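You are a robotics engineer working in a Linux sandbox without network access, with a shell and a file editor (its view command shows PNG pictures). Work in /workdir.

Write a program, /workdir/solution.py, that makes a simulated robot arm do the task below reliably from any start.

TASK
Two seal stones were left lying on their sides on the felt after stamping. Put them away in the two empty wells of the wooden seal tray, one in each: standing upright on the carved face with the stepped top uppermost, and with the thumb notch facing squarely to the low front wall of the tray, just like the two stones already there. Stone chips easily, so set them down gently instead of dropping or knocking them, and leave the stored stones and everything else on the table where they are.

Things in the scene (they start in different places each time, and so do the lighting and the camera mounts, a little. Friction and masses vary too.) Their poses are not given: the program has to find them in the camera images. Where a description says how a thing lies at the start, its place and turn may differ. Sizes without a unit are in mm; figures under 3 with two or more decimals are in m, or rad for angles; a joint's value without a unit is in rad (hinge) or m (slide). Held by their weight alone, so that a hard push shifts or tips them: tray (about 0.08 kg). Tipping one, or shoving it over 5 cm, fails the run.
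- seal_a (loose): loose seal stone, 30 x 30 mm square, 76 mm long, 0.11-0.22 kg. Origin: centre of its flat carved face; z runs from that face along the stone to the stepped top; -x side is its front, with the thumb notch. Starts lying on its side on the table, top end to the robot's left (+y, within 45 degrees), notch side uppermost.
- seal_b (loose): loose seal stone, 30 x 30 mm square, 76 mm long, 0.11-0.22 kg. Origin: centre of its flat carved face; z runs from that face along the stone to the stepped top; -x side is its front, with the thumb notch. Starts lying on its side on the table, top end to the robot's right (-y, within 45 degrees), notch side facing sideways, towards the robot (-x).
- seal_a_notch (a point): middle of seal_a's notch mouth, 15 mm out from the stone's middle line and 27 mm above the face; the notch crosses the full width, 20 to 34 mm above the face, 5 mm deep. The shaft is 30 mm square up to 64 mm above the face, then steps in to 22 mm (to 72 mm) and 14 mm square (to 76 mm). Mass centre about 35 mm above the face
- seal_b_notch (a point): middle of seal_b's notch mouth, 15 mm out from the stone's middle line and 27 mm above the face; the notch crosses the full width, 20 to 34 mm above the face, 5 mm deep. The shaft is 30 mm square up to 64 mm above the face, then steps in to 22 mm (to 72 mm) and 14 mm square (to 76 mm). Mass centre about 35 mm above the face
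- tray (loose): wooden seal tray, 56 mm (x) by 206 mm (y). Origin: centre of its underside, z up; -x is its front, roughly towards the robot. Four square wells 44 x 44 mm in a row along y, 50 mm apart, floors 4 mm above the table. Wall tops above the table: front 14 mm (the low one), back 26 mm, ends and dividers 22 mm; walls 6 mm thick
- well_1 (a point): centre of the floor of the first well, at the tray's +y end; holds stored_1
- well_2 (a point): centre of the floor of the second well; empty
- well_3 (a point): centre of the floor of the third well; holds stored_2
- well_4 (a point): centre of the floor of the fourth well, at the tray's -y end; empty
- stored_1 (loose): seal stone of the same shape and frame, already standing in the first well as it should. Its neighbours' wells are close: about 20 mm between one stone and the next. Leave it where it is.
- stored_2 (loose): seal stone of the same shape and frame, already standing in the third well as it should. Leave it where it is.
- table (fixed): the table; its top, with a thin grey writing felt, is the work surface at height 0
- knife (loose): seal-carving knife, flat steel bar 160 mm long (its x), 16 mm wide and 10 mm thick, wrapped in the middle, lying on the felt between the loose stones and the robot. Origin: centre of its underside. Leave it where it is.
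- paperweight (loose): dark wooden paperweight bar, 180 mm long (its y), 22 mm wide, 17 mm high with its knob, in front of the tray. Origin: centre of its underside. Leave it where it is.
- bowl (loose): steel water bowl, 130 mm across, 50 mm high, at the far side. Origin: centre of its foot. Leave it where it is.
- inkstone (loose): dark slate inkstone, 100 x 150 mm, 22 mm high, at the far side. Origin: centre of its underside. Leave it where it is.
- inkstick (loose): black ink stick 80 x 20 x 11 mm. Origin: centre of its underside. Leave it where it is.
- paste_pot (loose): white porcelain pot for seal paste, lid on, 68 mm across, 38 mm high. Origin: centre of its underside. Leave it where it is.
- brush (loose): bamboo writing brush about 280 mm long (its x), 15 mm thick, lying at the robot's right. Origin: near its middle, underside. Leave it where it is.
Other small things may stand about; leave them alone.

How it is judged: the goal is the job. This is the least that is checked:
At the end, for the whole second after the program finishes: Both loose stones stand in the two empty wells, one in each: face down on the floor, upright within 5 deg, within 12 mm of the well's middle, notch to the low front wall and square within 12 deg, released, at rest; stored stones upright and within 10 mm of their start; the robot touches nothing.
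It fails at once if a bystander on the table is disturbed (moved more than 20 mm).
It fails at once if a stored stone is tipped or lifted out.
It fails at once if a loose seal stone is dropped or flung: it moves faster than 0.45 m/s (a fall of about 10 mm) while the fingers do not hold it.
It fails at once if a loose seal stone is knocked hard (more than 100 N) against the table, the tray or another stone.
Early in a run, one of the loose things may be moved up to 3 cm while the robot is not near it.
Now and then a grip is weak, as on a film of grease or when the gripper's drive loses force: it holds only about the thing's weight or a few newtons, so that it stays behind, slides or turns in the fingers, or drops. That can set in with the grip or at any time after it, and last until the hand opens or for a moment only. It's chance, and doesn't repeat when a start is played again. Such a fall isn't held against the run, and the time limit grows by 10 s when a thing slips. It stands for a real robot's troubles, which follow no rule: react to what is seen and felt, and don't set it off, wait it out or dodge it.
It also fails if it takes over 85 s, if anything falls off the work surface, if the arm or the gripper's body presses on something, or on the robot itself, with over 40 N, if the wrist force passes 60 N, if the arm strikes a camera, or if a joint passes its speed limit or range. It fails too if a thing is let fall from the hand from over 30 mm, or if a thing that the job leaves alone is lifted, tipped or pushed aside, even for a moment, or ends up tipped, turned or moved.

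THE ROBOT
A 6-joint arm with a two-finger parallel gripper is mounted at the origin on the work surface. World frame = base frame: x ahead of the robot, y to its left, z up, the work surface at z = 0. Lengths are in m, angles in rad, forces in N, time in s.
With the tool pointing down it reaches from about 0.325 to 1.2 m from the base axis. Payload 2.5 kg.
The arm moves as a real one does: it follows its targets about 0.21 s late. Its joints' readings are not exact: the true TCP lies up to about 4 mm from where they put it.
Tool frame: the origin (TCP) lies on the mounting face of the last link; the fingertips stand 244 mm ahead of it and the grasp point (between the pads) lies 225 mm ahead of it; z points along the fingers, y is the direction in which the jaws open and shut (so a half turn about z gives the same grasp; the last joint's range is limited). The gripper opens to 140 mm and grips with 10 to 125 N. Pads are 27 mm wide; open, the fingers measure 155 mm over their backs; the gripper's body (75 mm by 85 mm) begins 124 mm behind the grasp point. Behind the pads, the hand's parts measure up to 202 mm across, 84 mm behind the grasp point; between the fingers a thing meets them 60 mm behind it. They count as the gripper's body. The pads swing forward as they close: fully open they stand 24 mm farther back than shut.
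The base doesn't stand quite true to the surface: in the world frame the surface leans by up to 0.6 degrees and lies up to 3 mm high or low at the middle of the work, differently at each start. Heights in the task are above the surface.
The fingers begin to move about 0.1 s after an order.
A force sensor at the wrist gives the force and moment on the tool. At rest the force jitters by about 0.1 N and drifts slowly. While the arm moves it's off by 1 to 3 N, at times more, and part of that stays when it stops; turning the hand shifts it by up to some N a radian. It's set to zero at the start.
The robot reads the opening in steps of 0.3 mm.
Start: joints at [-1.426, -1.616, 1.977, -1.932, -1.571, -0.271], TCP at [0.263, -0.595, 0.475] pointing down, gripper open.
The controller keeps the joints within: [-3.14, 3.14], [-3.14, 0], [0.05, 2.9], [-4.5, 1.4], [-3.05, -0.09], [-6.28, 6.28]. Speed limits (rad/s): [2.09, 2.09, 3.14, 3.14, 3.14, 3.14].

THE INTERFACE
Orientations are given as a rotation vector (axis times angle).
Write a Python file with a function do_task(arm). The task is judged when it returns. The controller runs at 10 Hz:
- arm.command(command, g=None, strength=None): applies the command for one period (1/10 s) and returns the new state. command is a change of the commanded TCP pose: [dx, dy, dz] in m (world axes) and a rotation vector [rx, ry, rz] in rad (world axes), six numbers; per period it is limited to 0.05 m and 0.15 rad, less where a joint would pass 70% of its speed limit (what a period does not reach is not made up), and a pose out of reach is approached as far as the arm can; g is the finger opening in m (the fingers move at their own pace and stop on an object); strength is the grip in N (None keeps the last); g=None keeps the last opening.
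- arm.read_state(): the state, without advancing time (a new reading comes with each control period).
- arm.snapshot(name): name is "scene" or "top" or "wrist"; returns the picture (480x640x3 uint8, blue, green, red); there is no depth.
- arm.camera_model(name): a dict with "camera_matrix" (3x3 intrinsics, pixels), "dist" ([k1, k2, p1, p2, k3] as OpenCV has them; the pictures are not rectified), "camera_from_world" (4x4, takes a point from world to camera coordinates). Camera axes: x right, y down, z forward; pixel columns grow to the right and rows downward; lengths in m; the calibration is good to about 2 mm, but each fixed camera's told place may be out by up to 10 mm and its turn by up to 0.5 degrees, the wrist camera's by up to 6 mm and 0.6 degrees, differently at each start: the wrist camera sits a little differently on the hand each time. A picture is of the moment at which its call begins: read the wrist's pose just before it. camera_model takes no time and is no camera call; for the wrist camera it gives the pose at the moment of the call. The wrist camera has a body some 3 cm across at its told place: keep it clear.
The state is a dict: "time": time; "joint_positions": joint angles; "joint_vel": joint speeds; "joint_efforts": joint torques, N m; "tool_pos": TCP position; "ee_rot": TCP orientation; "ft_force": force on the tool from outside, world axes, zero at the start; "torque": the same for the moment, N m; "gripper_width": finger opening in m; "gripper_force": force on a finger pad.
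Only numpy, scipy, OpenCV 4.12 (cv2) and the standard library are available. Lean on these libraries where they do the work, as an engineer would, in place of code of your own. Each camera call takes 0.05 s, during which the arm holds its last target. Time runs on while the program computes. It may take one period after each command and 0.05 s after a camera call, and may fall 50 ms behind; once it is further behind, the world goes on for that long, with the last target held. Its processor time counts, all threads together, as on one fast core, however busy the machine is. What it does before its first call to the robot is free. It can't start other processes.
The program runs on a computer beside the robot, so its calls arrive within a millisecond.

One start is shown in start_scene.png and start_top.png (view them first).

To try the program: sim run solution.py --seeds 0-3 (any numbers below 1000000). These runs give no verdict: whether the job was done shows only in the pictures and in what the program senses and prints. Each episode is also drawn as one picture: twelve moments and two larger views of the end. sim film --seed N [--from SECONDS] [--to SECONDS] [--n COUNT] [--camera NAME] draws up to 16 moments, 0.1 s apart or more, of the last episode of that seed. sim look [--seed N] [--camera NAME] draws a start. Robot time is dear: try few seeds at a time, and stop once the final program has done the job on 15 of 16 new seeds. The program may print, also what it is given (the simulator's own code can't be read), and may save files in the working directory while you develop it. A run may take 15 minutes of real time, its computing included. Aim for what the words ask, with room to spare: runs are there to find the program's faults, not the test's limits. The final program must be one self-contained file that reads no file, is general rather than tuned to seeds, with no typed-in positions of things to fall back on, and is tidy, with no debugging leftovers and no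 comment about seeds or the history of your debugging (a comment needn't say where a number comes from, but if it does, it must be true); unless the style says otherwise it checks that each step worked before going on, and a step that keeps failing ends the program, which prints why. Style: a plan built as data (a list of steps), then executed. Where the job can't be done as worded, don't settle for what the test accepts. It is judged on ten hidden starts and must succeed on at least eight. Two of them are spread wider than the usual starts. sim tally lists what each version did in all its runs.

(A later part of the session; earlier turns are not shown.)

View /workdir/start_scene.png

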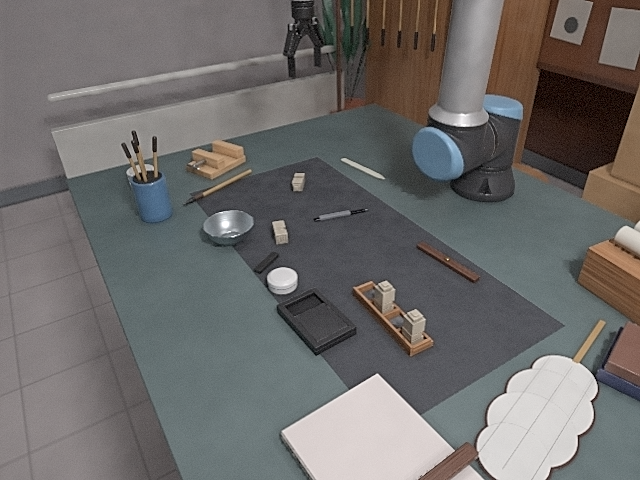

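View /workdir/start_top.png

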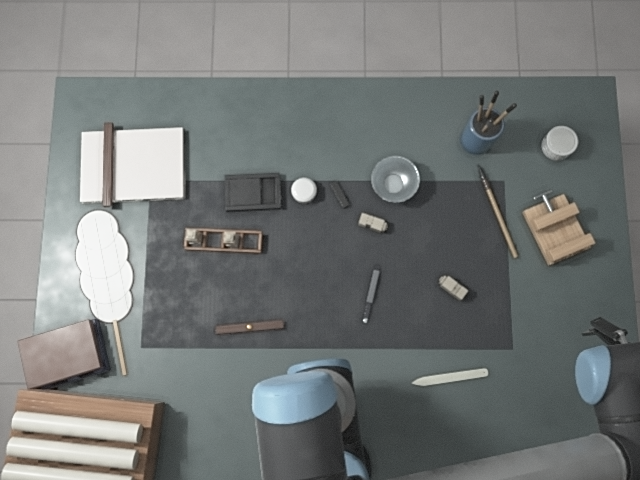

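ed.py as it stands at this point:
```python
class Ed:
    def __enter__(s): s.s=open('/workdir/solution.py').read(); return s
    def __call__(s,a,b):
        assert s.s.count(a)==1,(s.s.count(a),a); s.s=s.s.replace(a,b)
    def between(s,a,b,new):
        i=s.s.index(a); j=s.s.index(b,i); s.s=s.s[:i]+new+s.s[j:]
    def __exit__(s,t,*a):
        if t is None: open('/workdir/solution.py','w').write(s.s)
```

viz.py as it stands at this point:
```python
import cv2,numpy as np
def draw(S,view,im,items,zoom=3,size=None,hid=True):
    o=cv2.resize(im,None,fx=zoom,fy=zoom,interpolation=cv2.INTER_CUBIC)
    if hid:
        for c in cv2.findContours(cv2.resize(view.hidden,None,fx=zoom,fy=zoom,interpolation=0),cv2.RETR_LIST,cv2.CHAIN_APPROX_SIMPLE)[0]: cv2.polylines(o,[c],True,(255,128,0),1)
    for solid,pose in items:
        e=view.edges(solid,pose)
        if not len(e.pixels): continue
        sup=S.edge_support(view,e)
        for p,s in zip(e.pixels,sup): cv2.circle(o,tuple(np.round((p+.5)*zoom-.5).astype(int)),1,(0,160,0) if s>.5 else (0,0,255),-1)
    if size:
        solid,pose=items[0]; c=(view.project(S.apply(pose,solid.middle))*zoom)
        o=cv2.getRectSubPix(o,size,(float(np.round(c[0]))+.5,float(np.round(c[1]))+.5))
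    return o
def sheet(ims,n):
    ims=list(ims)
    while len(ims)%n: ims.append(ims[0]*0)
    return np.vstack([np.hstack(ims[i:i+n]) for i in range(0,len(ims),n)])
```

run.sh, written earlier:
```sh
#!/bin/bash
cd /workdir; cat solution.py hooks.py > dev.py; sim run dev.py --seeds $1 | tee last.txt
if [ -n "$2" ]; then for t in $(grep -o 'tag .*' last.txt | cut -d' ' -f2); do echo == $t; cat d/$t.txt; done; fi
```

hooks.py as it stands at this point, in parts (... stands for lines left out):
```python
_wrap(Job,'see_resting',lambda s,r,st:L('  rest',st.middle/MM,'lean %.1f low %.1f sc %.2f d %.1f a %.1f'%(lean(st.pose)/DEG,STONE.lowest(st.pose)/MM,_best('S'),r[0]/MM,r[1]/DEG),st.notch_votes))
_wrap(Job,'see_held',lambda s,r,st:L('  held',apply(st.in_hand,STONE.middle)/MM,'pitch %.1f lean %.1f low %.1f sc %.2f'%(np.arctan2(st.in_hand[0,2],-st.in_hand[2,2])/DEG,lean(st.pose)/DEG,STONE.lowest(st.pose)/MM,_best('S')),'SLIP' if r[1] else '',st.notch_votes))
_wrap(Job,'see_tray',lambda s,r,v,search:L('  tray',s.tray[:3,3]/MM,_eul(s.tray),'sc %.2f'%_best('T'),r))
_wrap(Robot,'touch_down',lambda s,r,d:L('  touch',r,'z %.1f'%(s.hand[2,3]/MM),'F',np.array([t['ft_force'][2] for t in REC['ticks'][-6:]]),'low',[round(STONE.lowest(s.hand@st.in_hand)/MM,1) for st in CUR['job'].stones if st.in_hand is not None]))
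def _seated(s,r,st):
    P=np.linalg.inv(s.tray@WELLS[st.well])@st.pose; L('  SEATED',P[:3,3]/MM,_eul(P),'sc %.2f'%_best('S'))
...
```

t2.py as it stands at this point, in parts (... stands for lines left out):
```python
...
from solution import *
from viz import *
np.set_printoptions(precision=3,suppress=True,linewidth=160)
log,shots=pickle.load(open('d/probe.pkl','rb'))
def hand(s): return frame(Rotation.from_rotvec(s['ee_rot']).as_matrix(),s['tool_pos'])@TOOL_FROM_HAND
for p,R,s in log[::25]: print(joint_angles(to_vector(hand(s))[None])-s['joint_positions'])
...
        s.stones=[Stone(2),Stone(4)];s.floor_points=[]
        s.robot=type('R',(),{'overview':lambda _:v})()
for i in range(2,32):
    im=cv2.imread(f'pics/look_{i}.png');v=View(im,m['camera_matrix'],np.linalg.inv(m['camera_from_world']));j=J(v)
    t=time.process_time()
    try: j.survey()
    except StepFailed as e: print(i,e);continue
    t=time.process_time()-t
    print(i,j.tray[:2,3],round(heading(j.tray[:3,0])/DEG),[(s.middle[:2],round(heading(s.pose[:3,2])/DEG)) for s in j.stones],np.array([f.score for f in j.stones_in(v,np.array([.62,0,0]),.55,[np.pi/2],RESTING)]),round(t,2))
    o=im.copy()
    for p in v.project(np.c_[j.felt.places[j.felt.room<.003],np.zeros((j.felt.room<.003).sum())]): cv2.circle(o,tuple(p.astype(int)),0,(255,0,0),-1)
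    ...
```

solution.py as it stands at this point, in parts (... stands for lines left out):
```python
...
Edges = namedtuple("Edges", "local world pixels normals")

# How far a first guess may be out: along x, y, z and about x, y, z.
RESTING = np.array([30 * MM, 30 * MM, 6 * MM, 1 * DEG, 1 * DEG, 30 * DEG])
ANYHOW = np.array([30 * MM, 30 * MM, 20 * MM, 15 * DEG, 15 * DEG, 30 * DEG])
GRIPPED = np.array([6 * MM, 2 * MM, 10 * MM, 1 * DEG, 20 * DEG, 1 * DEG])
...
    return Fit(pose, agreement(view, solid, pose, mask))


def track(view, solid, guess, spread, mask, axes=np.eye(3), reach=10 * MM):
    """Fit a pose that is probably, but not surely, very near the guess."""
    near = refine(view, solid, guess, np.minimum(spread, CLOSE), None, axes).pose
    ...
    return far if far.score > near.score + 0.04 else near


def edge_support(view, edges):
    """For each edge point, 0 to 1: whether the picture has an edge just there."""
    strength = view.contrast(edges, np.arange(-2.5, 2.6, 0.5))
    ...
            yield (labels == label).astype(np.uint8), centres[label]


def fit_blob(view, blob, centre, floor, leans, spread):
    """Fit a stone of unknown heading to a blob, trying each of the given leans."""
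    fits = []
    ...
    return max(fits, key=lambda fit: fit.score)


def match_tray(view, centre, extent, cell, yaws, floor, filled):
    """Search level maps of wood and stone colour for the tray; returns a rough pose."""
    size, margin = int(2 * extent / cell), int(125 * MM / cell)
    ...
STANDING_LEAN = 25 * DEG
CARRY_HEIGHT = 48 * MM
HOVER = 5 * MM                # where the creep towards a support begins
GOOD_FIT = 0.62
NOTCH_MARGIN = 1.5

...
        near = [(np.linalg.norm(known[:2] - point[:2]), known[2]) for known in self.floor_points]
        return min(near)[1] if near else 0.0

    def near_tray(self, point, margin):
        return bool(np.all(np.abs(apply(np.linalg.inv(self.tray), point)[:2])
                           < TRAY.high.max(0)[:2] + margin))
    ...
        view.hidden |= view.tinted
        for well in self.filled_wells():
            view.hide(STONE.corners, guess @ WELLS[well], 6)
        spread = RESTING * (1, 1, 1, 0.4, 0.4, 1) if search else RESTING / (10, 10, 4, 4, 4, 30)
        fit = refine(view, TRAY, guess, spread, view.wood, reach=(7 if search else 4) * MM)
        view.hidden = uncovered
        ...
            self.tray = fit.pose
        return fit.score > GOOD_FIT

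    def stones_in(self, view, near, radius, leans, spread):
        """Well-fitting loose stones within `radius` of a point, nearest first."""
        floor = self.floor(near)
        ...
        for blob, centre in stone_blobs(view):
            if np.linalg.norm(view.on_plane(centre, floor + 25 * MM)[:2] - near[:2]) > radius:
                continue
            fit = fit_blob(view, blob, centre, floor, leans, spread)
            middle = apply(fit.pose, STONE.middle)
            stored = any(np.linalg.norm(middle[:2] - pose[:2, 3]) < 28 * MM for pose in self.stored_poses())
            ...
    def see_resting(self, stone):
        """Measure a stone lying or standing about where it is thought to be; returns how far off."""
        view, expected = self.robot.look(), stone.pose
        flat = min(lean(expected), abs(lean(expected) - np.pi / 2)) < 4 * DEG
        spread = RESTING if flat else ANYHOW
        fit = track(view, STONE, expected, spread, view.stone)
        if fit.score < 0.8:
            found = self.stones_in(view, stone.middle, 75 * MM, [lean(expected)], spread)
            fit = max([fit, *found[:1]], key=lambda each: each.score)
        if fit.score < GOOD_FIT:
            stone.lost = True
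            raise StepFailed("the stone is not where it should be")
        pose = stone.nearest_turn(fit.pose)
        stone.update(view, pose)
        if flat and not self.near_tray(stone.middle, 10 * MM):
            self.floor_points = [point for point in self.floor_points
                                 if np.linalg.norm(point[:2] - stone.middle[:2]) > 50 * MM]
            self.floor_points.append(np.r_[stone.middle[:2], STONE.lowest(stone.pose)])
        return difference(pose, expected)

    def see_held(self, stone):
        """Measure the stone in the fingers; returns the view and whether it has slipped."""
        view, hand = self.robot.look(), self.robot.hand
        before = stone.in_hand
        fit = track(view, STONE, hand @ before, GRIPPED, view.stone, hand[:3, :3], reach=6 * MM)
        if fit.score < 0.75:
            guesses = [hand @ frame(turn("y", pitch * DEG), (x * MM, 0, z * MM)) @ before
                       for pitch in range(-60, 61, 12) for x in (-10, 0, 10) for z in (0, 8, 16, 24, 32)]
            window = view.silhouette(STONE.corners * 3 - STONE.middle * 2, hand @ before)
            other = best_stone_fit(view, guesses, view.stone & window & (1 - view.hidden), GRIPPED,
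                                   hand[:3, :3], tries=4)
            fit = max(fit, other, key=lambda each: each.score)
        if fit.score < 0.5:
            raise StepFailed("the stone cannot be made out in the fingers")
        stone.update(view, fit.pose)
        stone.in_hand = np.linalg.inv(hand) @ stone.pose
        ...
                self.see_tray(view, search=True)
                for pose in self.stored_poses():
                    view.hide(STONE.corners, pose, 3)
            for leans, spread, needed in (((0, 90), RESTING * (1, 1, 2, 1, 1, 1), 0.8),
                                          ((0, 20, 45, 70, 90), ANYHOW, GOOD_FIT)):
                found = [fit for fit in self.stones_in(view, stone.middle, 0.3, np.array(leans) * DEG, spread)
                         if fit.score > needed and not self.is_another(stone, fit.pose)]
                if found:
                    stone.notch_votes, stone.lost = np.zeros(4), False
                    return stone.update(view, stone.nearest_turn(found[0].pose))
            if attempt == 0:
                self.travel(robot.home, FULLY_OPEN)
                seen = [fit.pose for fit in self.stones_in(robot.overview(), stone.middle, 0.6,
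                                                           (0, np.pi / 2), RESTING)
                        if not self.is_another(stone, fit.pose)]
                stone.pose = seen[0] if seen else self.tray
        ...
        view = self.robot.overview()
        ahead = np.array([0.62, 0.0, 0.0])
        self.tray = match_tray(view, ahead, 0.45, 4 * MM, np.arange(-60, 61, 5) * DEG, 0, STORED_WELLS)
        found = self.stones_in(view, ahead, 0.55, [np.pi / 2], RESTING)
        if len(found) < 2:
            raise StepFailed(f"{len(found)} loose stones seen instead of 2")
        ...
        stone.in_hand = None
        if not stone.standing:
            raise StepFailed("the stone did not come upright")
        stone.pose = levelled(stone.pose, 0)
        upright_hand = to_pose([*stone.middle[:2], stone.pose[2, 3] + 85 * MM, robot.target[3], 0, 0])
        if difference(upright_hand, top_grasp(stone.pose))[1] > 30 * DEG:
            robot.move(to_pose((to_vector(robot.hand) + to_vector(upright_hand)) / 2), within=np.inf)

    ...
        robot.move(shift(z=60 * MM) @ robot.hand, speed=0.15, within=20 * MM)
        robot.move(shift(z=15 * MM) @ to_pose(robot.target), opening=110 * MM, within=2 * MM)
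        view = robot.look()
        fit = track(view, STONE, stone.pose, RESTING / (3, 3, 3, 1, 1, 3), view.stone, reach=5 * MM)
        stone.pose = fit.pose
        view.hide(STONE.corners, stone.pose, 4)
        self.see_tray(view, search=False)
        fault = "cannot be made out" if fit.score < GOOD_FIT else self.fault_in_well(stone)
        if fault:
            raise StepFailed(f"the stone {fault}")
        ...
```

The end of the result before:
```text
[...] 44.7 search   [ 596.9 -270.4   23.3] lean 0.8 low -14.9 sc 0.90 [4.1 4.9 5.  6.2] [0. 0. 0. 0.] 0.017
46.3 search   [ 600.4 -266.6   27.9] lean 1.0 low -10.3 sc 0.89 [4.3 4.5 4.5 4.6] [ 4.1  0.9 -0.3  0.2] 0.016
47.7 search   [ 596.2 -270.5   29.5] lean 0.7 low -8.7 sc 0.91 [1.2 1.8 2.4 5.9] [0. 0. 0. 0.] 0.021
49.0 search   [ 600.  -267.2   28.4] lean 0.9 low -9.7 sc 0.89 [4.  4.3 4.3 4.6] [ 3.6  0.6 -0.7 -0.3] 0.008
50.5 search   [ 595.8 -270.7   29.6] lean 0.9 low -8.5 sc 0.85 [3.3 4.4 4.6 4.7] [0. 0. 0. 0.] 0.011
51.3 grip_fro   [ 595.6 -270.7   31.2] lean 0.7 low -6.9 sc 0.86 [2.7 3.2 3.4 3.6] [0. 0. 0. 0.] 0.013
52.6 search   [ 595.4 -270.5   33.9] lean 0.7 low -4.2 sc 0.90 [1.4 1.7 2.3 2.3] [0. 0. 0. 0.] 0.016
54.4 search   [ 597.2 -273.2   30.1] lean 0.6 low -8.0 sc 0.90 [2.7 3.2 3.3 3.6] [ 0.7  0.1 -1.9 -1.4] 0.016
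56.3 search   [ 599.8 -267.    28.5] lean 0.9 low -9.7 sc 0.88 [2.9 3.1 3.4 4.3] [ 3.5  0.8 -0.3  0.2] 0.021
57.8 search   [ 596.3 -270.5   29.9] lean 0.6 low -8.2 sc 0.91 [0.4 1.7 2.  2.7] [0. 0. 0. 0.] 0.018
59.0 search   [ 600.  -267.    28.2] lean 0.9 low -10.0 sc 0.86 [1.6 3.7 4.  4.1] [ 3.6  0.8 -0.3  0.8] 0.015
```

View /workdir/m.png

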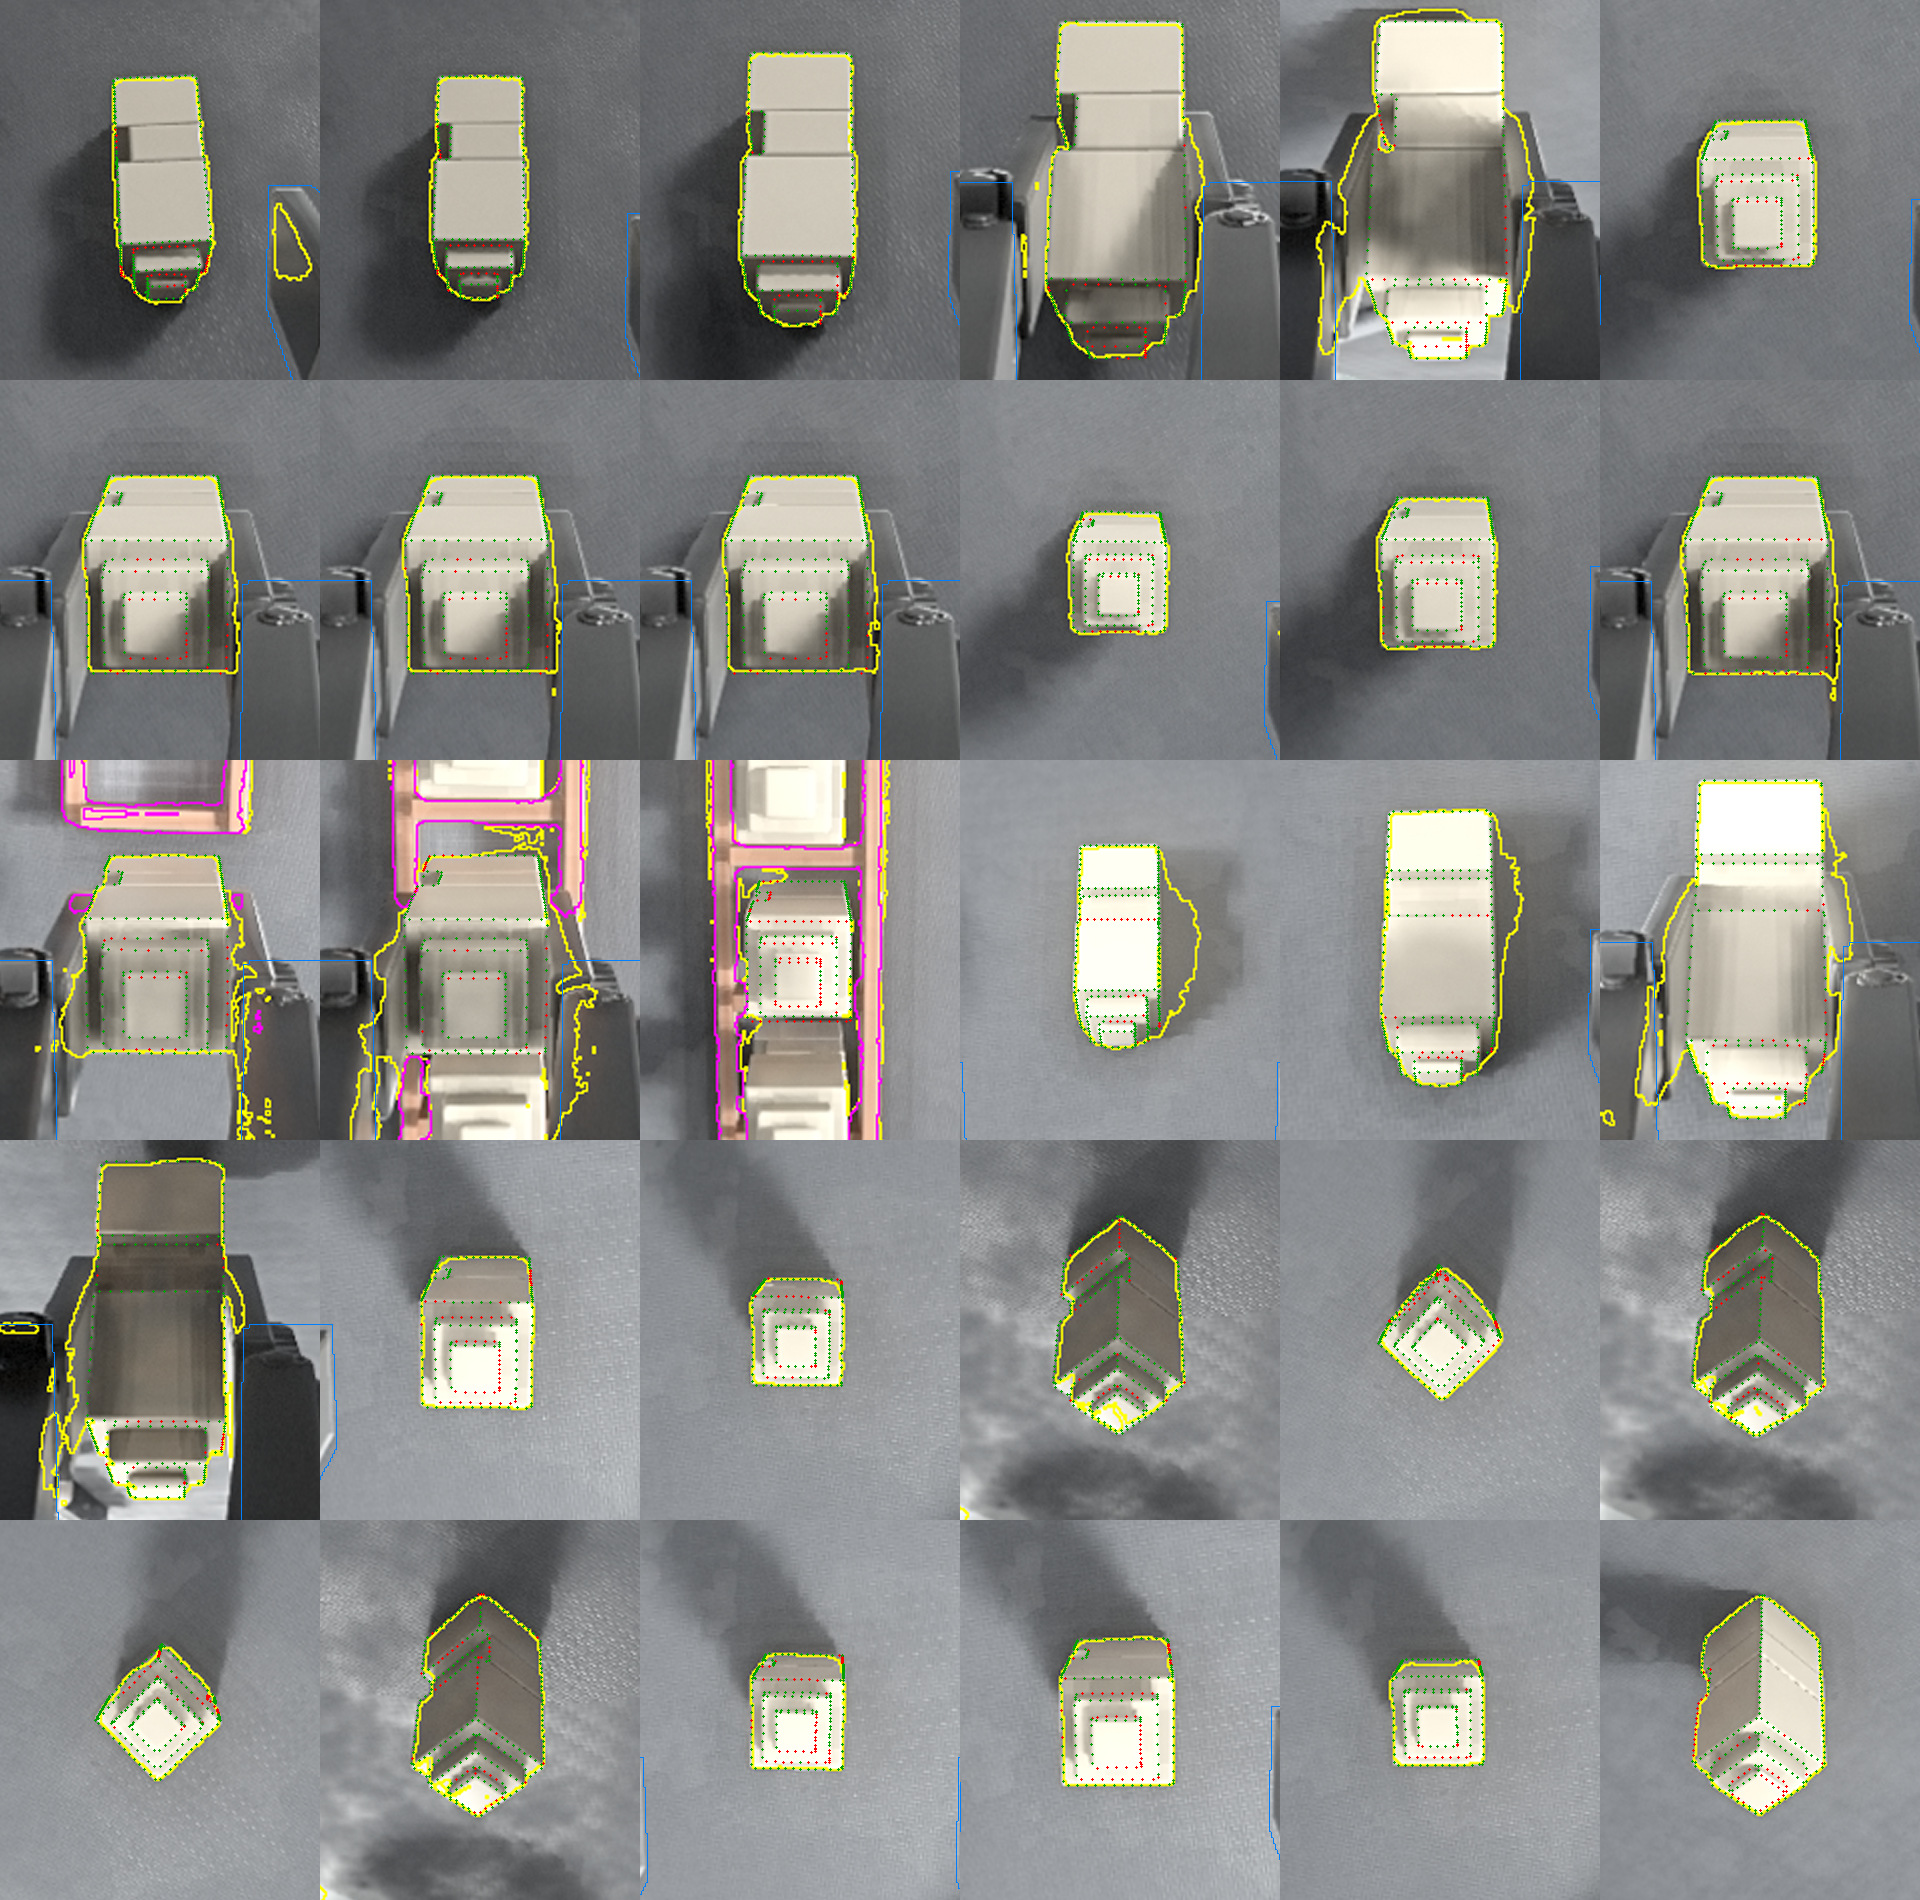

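```bash
cd /workdir; python3 - <<'E'
from ed import Ed
with Ed() as rep:
    rep.between("def track(","def edge_support",'''def track(view, guess, spread, near_spread, axes=np.eye(3), reach=10 * MM):
    """Fit a stone that is probably, but not surely, very near the guess."""
    near = refine(view, STONE, guess, near_spread, None, axes).pose
    near = Fit(near, agreement(view, STONE, near, view.stone))
    far = refine(view, STONE, guess, spread, view.stone, axes, reach)
    return far if far.score > near.score + 0.04 else near


''')
    rep.between("RESTING = np","MOUNTED = ",'''LYING = np.array([30 * MM, 30 * MM, 8 * MM, 0.7 * DEG, 0.7 * DEG, 30 * DEG])
STANDING = np.array([30 * MM, 30 * MM, 1 * MM, 0.5 * DEG, 0.5 * DEG, 30 * DEG])
PROPPED = np.array([30 * MM, 30 * MM, 20 * MM, 15 * DEG, 15 * DEG, 30 * DEG])
HELD = np.array([1 * MM, 1 * MM, 1 * MM, 1 * DEG, 1 * DEG, 1 * DEG])
SLIPPED = np.array([6 * MM, 2 * MM, 10 * MM, 1 * DEG, 20 * DEG, 1 * DEG])
''')
    rep.between("def fit_blob(","def match_tray",'''def spread_for(tilt):
    """A stone stands or lies flat on the felt, unless something props it up."""
    if tilt < 4 * DEG:
        return STANDING
    return LYING if abs(tilt - np.pi / 2) < 4 * DEG else PROPPED


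def fit_blob(view, blob, centre, floor, leans):
    """Fit a stone of unknown heading to a blob, trying each of the given leans."""
    fits = []
    for tilt in leans:
        spread, guesses = spread_for(tilt), []
        for azimuth in np.arange(0, 90 if spread is STANDING else 360, 15) * DEG:
            pose = frame(turn("ZY", (azimuth, tilt))) @ frame(position=-STONE.middle)
            guesses.append(frame(position=view.on_plane(centre, floor - STONE.lowest(pose))) @ pose)
        fit = best_stone_fit(view, guesses, blob, spread, tries=2)
        if tilt > 60 * DEG:
            ends_swapped = fit.pose @ frame(turn("y", np.pi), 2 * STONE.middle) @ shift(z=3 * MM)
            fit = max(fit, refine(view, STONE, ends_swapped, spread, view.stone), key=lambda each: each.score)
        # A freer fit always scores a little better.
        fits.append(Fit(fit.pose, fit.score - 0.04 * (spread is PROPPED)))
    return max(fits, key=lambda fit: fit.score)


''')
    rep("spread = RESTING * (1, 1, 1, 0.4, 0.4, 1) if search else RESTING / (10, 10, 4, 4, 4, 30)","spread = LYING / ((1, 1, 1, 2, 2, 1) if search else (10, 10, 8, 4, 4, 30))")
    rep("def stones_in(self, view, near, radius, leans, spread):","def stones_in(self, view, near, radius, leans):")
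    rep("fit = fit_blob(view, blob, centre, floor, leans, spread)","fit = fit_blob(view, blob, centre, floor, leans)")
    rep.between("        flat = min(lean","        if fit.score < GOOD_FIT:\n            stone.lost",'''        spread = spread_for(lean(expected))
        fit = track(view, expected, spread, spread)
        if fit.score < 0.8:
            found = self.stones_in(view, stone.middle, 75 * MM, [lean(expected)])
            fit = max([fit, *found[:1]], key=lambda each: each.score)
''')
    rep.between("        if flat and not","        return difference(pose, expected)",'''        if spread is LYING and not self.near_tray(stone.middle, 10 * MM):
            self.note_floor(stone.pose)
''')
    rep('''    def near_tray(''','''    def note_floor(self, pose):
        """Remember the felt's height under a stone that rests on it."""
        middle = apply(pose, STONE.middle)
        self.floor_points = [known for known in self.floor_points
                             if np.linalg.norm(known[:2] - middle[:2]) > 60 * MM]
        self.floor_points.append(np.r_[middle[:2], STONE.lowest(pose)])

    def near_tray(''')
    rep("fit = track(view, STONE, hand @ before, GRIPPED, view.stone, hand[:3, :3], reach=6 * MM)","fit = track(view, hand @ before, SLIPPED, HELD, hand[:3, :3], reach=6 * MM)")
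    rep("(1 - view.hidden), GRIPPED,","(1 - view.tinted), SLIPPED,")
    rep('''            fit = max(fit, other, key=lambda each: each.score)''','''            fit = other if other.score > fit.score + 0.04 else fit''')
    rep.between("            for leans, spread, needed in","                         if fit.score > needed",'''            for leans, needed in (((0, 90), 0.8), ((0, 15, 35, 55, 75, 90), GOOD_FIT)):
                found = [fit for fit in self.stones_in(view, stone.middle, 0.3, np.array(leans) * DEG)
''')
    rep('''stone.middle, 0.6,
                                                           (0, np.pi / 2), RESTING)''','''stone.middle, 0.6, (0, np.pi / 2))''')
    rep("[np.pi / 2], RESTING)","[np.pi / 2])")
    rep("fit = track(view, STONE, stone.pose, RESTING / (3, 3, 3, 1, 1, 3), view.stone, reach=5 * MM)","fit = track(view, stone.pose, STANDING, 2 * HELD, reach=5 * MM)")
    rep('''"cannot be made out" if fit.score < GOOD_FIT''','''"cannot be made out" if fit.score < FAIR_FIT''')
    rep("        if fit.score < 0.5:\n            raise StepFailed(\"the stone cannot be made out in","        if fit.score < FAIR_FIT:\n            raise StepFailed(\"the stone cannot be made out in")
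    rep("GOOD_FIT = 0.62","GOOD_FIT = 0.62               # for finding something\nFAIR_FIT = 0.48               # for confirming what is expected")
    rep('''        stone.pose = levelled(stone.pose, 0)
''','''        stone.pose = levelled(stone.pose, 0)
        self.note_floor(stone.pose)
''')
E
grep -n "RESTING\|ANYHOW\|GRIPPED" solution.py; ./run.sh 1-2 v
```

```text
seed 1: ran (43.94 s, 0.34 s of it while the program computed)
  peaks (forces smoothed over 0.04 s; joint_speed as a share of its limit): {'wrist_N': 22.78, 'joint_speed': 0.5}
  printed:
    Both stones stand in their wells (42.6 s).
    tag 20021_22460
seed 2: ran (43.63 s, 0.43 s of it while the program computed)
  peaks (forces smoothed over 0.04 s; joint_speed as a share of its limit): {'wrist_N': 20.43, 'joint_speed': 0.48}
  printed:
    18.3 s, well 2: bring it to its well: the tray is not where it should be
    25.5 s, well 2: bring it to its well: the tray is not where it should be
    32.6 s, well 2: bring it to its well: the tray is not where it should be
    39.6 s, well 2: bring it to its well: the tray is not where it should be
    Stopped: 'well 2: bring it to its well' keeps failing: the tray is not where it should be
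    tag 20021_22460
seed 1 drawn, picture: /workdir/pics/film_4_1.png
seed 2 drawn, picture: /workdir/pics/film_4_2.png
2 run
== 20021_22460
  0.0 calibrate
  0.0   mount [  68.3    7.5 -202. ] sc 0.56
  0.0 survey
  0.0   survey [446. 226.] 10 [(array([538.2,  71.3]), -121), (array([ 612. , -124.7]), 83)]
  0.0 find
  2.9   rest [544.2  54.6  10.4] lean 89.8 low -4.6 sc 0.91 d 16.5 a 3.1 [ 2.   0.  -0.8 -0.3]
  2.9 pick_up
  3.9   rest [544.4  54.6  10.2] lean 89.6 low -5.0 sc 0.88 d 0.4 a 0.4 [ 4.  0. -2. -1.]
  6.1   held [-3.5 -0.  13.9] pitch -49.4 lean 89.4 low 15.4 sc 0.86  [ 6.   0.  -3.9 -2.9]
  6.1 stand_up
  8.3   held [-3.6  0.2 13.7] pitch -49.2 lean 0.4 low 3.4 sc 0.84  [ 8.   0.  -5.8 -6.7]
  9.5   touch True z 40.4 F [-3.  -2.6 -2.5 -2.7 12.8 20.3] low [np.float64(-3.9)]
  9.9 grip_from_above
 11.2   rest [572.   67.5  34. ] lean 0.6 low -4.1 sc 0.92 d 2.8 a 1.1 [ 8.   0.  -5.8 -6.7]
 13.5   held [-0.   0.2 18. ] pitch 0.1 lean 1.0 low 15.8 sc 0.92  [ 8.   0.  -5.8 -6.7]
 13.5 bring_to_well
 14.8   held [ 0.3  0.1 18. ] pitch 0.7 lean 0.6 low 43.9 sc 0.92  [ 8.   0.  -5.8 -6.7]
 14.8   tray [455.  208.4  -3.7] [12.9  0.1 -0. ] sc 0.83 True
 17.1 seat
 17.1   held [ 0.   0.1 17.7] pitch 0.2 lean 0.5 low 38.3 sc 0.86  [ 8.   0.  -5.8 -6.7]
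 17.1   tray [455.7 208.3  -3.5] [12.8  0.1  0. ] sc 0.84 True
 19.0   touch True z 56.6 F [-1.3 -1.5 -1.6 -1.7 15.4 23.1] low [np.float64(0.9)]
 19.2 check_seated
 20.3   tray [455.6 208.   -3.1] [12.9  0.2  0. ] sc 0.90 True
 20.3   SEATED [ 0.3 -0.3  1.1] [-0.5  1.1 -0.4] sc 0.81
 20.3 find
 23.3   rest [ 611.4 -161.7   12.8] lean 89.8 low -2.2 sc 0.83 d 37.0 a 0.4 [8. 2. 0. 2.]
 23.3 pick_up
 24.3   rest [ 610.7 -162.8   11.3] lean 89.6 low -3.8 sc 0.94 d 2.1 a 0.2 [16.  4.  0.  4.]
 26.6   held [-4.   0.  16.4] pitch -51.2 lean 91.2 low 14.1 sc 0.88  [15.6  3.7  0.   3. ]
 26.6 stand_up
 28.7   held [-3.7  0.2 16.5] pitch -50.4 lean 0.7 low 3.9 sc 0.92  [17.5  3.   0.   1.7]
 30.1   touch True z 41.0 F [-3.  -3.1 -3.1 -2.9  1.8 13. ] low [np.float64(-4.6)]
 31.0 grip_from_above
 33.0   rest [ 600.  -268.9   33.8] lean 0.3 low -4.2 sc 0.87 d 3.9 a 0.9 [17.5  3.   0.   1.7]
 35.2   held [-0.2  0.2 18.1] pitch -0.4 lean 0.7 low 15.7 sc 0.89  [17.5  3.   0.   1.7]
 35.2 bring_to_well
 37.6   held [ 0.   0.3 18.1] pitch -0.1 lean 0.3 low 43.9 sc 0.88  [17.5  3.   0.   1.7]
 37.6   tray [454.8 208.5  -3.2] [13.1  0.1  0. ] sc 0.75 True
 38.6 seat
 38.6   held [-0.1  0.3 18. ] pitch -0.4 lean 0.3 low 38.7 sc 0.80  [17.5  3.   0.   1.7]
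 38.6   tray [455.2 208.5  -3.2] [13.   0.1  0. ] sc 0.87 True
 40.6   touch True z 56.8 F [-2.2 -1.9 -1.7 -1.5 10.2 17.7] low [np.float64(0.9)]
 40.8 check_seated
 41.9   tray [455.  208.2  -3.2] [12.9  0.2  0. ] sc 0.91 True
 41.9   SEATED [-0.2 -0.2  1. ] [ 0.4  1.1 -0.3] sc 0.80
 41.9 withdraw
== 20021_22460
  0.0 calibrate
  0.0   mount [  68.3    7.5 -202. ] sc 0.56
  0.0 survey
  0.0   survey [446. 226.] 10 [(array([538.2,  71.3]), -121), (array([ 612. , -124.7]), 83)]
  0.0 find
  2.9   rest [544.2  54.6  10.4] lean 89.8 low -4.6 sc 0.91 d 16.5 a 3.1 [ 2.   0.  -0.8 -0.3]
  2.9 pick_up
  3.9   rest [544.4  54.6  10.2] lean 89.6 low -5.0 sc 0.88 d 0.4 a 0.4 [ 4.  0. -2. -1.]
  6.1   held [-3.5 -0.  13.9] pitch -49.4 lean 89.4 low 15.4 sc 0.86  [ 6.   0.  -3.9 -2.9]
  6.1 stand_up
  8.3   held [-3.6  0.2 13.7] pitch -49.2 lean 0.4 low 3.4 sc 0.84  [ 8.   0.  -5.8 -6.7]
  9.5   touch True z 40.4 F [-3.  -2.6 -2.5 -2.7 12.8 20.3] low [np.float64(-3.9)]
  9.9 grip_from_above
 11.2   rest [572.   67.5  34. ] lean 0.6 low -4.1 sc 0.92 d 2.8 a 1.1 [ 8.   0.  -5.8 -6.7]
 13.5   held [-0.   0.2 18. ] pitch 0.1 lean 1.0 low 15.8 sc 0.92  [ 8.   0.  -5.8 -6.7]
 13.5 bring_to_well
 14.8   held [ 0.3  0.1 18. ] pitch 0.7 lean 0.6 low 43.9 sc 0.92  [ 8.   0.  -5.8 -6.7]
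 14.8   tray [455.  208.4  -3.7] [12.9  0.1 -0. ] sc 0.83 True
 17.1 seat
 17.1   held [ 0.   0.1 17.7] pitch 0.2 lean 0.5 low 38.3 sc 0.86  [ 8.   0.  -5.8 -6.7]
 17.1   tray [455.7 208.3  -3.5] [12.8  0.1  0. ] sc 0.84 True
 19.0   touch True z 56.6 F [-1.3 -1.5 -1.6 -1.7 15.4 23.1] low [np.float64(0.9)]
 19.2 check_seated
 20.3   tray [455.6 208.   -3.1] [12.9  0.2  0. ] sc 0.90 True
 20.3   SEATED [ 0.3 -0.3  1.1] [-0.5  1.1 -0.4] sc 0.81
 20.3 find
 23.3   rest [ 611.4 -161.7   12.8] lean 89.8 low -2.2 sc 0.83 d 37.0 a 0.4 [8. 2. 0. 2.]
 23.3 pick_up
 24.3   rest [ 610.7 -162.8   11.3] lean 89.6 low -3.8 sc 0.94 d 2.1 a 0.2 [16.  4.  0.  4.]
 26.6   held [-4.   0.  16.4] pitch -51.2 lean 91.2 low 14.1 sc 0.88  [15.6  3.7  0.   3. ]
 26.6 stand_up
 28.7   held [-3.7  0.2 16.5] pitch -50.4 lean 0.7 low 3.9 sc 0.92  [17.5  3.   0.   1.7]
 30.1   touch True z 41.0 F [-3.  -3.1 -3.1 -2.9  1.8 13. ] low [np.float64(-4.6)]
 31.0 grip_from_above
 33.0   rest [ 600.  -268.9   33.8] lean 0.3 low -4.2 sc 0.87 d 3.9 a 0.9 [17.5  3.   0.   1.7]
 35.2   held [-0.2  0.2 18.1] pitch -0.4 lean 0.7 low 15.7 sc 0.89  [17.5  3.   0.   1.7]
 35.2 bring_to_well
 37.6   held [ 0.   0.3 18.1] pitch -0.1 lean 0.3 low 43.9 sc 0.88  [17.5  3.   0.   1.7]
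 37.6   tray [454.8 208.5  -3.2] [13.1  0.1  0. ] sc 0.75 True
 38.6 seat
 38.6   held [-0.1  0.3 18. ] pitch -0.4 lean 0.3 low 38.7 sc 0.80  [17.5  3.   0.   1.7]
 38.6   tray [455.2 208.5  -3.2] [13.   0.1  0. ] sc 0.87 True
 40.6   touch True z 56.8 F [-2.2 -1.9 -1.7 -1.5 10.2 17.7] low [np.float64(0.9)]
 40.8 check_seated
 41.9   tray [455.  208.2  -3.2] [12.9  0.2  0. ] sc 0.91 True
 41.9   SEATED [-0.2 -0.2  1. ] [ 0.4  1.1 -0.3] sc 0.80
 41.9 withdraw
```

View /workdir/pics/film_4_1.png

```bash
cd /workdir; sed -i "s|tag=.*|tag='%d_%d'%(abs(arm.camera_model('top')['camera_from_world'][0,3])*1e6%1e4,_time.time()%1e5)|" hooks.py; sed -i 's/\[round(STONE.lowest(s.hand@st.in_hand)\/MM,1)/[float(round(STONE.lowest(s.hand@st.in_hand)\/MM,1))/' hooks.py; sim film --seed 2 --from 10 --to 20 --n 8 --camera wrist
```

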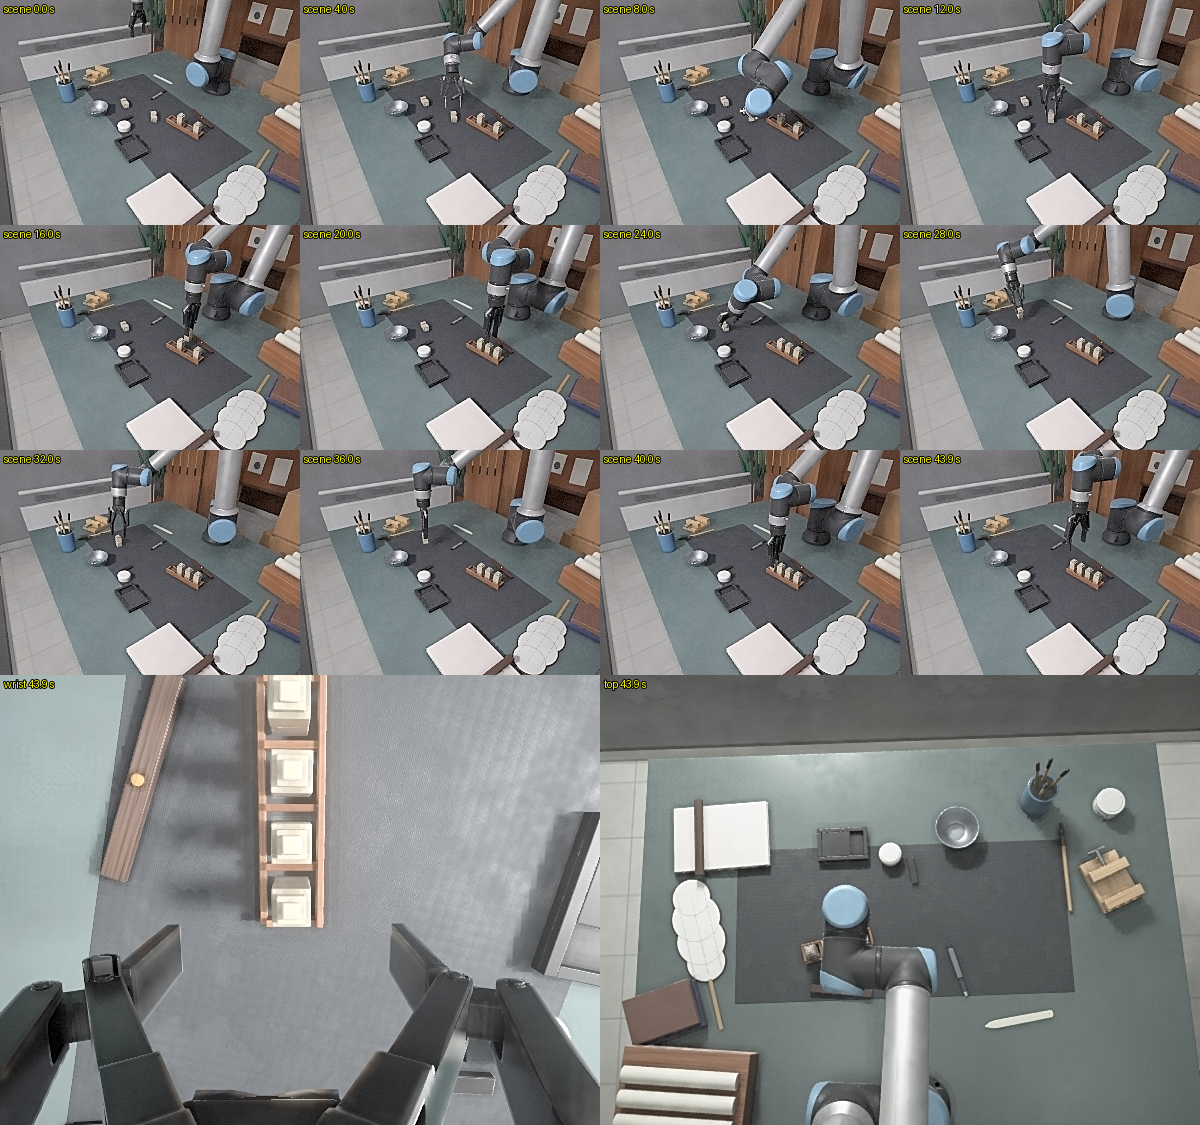

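```text
picture: /workdir/pics/part_0_2.png
```

View /workdir/pics/part_0_2.png

```bash
cd /workdir; sed -i 's/\[np.pi\/2\],RESTING/[np.pi\/2]/' t2.py; python3 t2.py | tail -30 | cut -c1-200; python3 - <<'E'
import pickle,solution as S
from solution import *
from viz import *
m=pickle.load(open('d/probe.pkl','rb'))[1][1][2];out=[]
for i in range(2,14):
    im=cv2.imread(f'pics/look_{i}.png');v=View(im,m['camera_matrix'],np.linalg.inv(m['camera_from_world']))
    o=im//2;o[v.stone>0]=255;o[v.wood>0]=(0,0,255);out.append(o[130:390,120:560])
cv2.imwrite('m.png',sheet(out,4))
E
```

View /workdir/m.png

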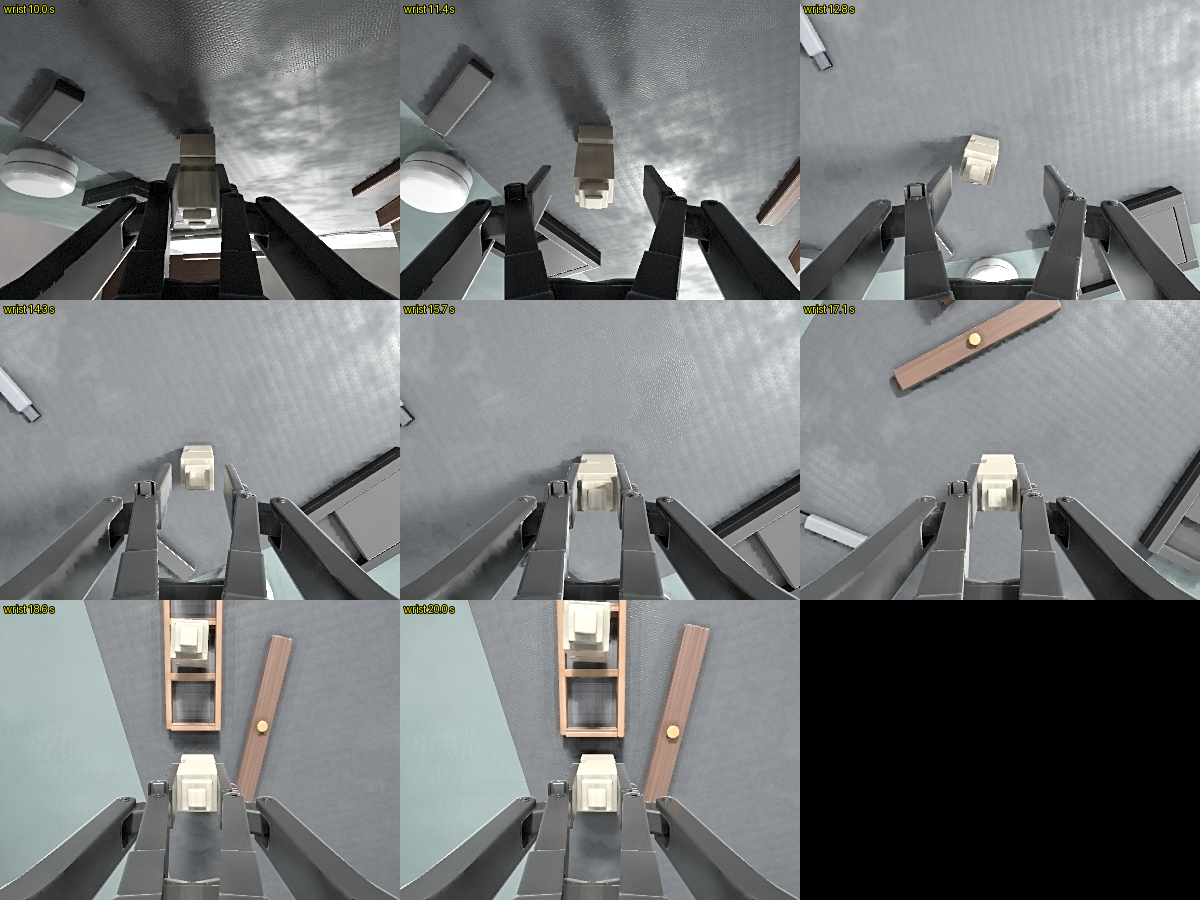

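```text
2 [0.446 0.226] 10 [(array([0.538, 0.071]), -121), (array([ 0.612, -0.125]), 84)] [0.816 0.789] 0.41
3 [0.386 0.302] -15 [(array([0.632, 0.058]), 70), (array([ 0.442, -0.365]), -126)] [0.888 0.861] 0.39
4 [0.578 0.306] -5 [(array([0.448, 0.068]), -124), (array([ 0.443, -0.325]), -83)] [0.844 0.874] 0.39
5 [0.51  0.394] -20 [(array([0.532, 0.089]), -76), (array([ 0.613, -0.251]), 64)] [0.888 0.898 0.641] 0.43
6 [0.466 0.382] -10 [(array([0.57 , 0.112]), 97), (array([ 0.547, -0.238]), -132)] [0.904 0.804] 0.54
7 [0.446 0.322] -10 [(array([0.47 , 0.076]), 107), (array([ 0.495, -0.234]), -103)] [0.862 0.848] 0.65
8 [0.574 0.242] -15 [(array([0.592, 0.007]), -77), (array([ 0.557, -0.282]), 97)] [0.886 0.894] 0.6
9 [0.49  0.274] 0 [(array([0.567, 0.09 ]), -87), (array([ 0.552, -0.34 ]), 58)] [0.925 0.897 0.664] 0.83
10 [0.55  0.282] 5 [(array([0.522, 0.103]), 100), (array([ 0.377, -0.317]), -120)] [0.93  0.921] 0.65
11 [0.518 0.414] -20 [(array([0.611, 0.099]), -80), (array([ 0.59, -0.19]), 99)] [0.837 0.852] 0.57
12 [0.398 0.402] -20 [(array([0.443, 0.042]), -113), (array([ 0.464, -0.346]), 65)] [0.855 0.807 0.635] 0.59
13 [0.546 0.382] -15 [(array([0.606, 0.195]), 58), (array([ 0.424, -0.201]), -101)] [0.921 0.885] 0.4
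14 [0.466 0.406] -15 [(array([ 0.534, -0.076]), 54), (array([ 0.47 , -0.197]), -119)] [0.786 0.762] 0.4
15 [0.646 0.25 ] 5 [(array([ 0.546, -0.076]), -147), (array([ 0.509, -0.218]), 76)] [0.877 0.882] 0.51
16 [0.526 0.254] -20 [(array([0.598, 0.037]), -48), (array([ 0.623, -0.127]), 108)] [0.697 0.647] 0.42
17 [0.526 0.378] -10 [(array([ 0.553, -0.048]), 75), (array([ 0.369, -0.299]), -121)] [0.845 0.832 0.632] 0.53
18 [0.482 0.182] 0 [(array([ 0.447, -0.085]), -136), (array([ 0.396, -0.291]), 17)] [0.919 0.891] 0.53
19 [0.578 0.326] -20 [(array([ 0.599, -0.002]), -102), (array([ 0.7  , -0.136]), 69)] [0.872 0.82 ] 0.35
20 [0.386 0.378] -15 [(array([ 0.564, -0.093]), -85), (array([ 0.412, -0.312]), 46)] [0.784 0.813] 0.57
21 [0.486 0.442] -5 [(array([0.489, 0.067]), 87), (array([ 0.515, -0.356]), -148)] [0.856 0.809] 0.57
22 [0.466 0.274] -15 [(array([0.594, 0.084]), 94), (array([ 0.42 , -0.377]), -132)] [0.82  0.857] 0.48
23 [0.566 0.386] 0 [(array([ 0.447, -0.079]), -89), (array([ 0.5 , -0.26]), 75)] [0.92  0.875] 0.38
24 [0.466 0.39 ] -5 [(array([0.525, 0.008]), 56), (array([ 0.435, -0.19 ]), -99)] [0.891 0.875] 0.38
25 [0.454 0.374] -5 [(array([ 0.436, -0.013]), 79), (array([ 0.459, -0.268]), -131)] [0.815 0.829 0.643] 0.34
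26 [0.402 0.338] -5 [(array([ 0.64 , -0.074]), -127), (array([ 0.447, -0.235]), 64)] [0.781 0.884] 0.39
27 [0.598 0.182] 0 [(array([ 0.654, -0.023]), -68), (array([ 0.569, -0.299]), 55)] [0.856 0.86 ] 0.42
28 [0.506 0.298] -10 [(array([0.699, 0.005]), 72), (array([ 0.577, -0.241]), -109)] [0.857 0.853 0.621 0.651] 0.54
29 [0.59  0.294] -20 [(array([0.622, 0.026]), 54), (array([ 0.425, -0.321]), -116)] [0.906 0.895 0.622] 0.61
30 [0.39  0.426] -10 [(array([ 0.457, -0.077]), -87), (array([ 0.532, -0.243]), 39)] [0.874 0.862] 0.48
31 [0.47  0.342] 0 [(array([0.437, 0.114]), 84), (array([ 0.618, -0.193]), -50)] [0.883 0.913] 0.59
```

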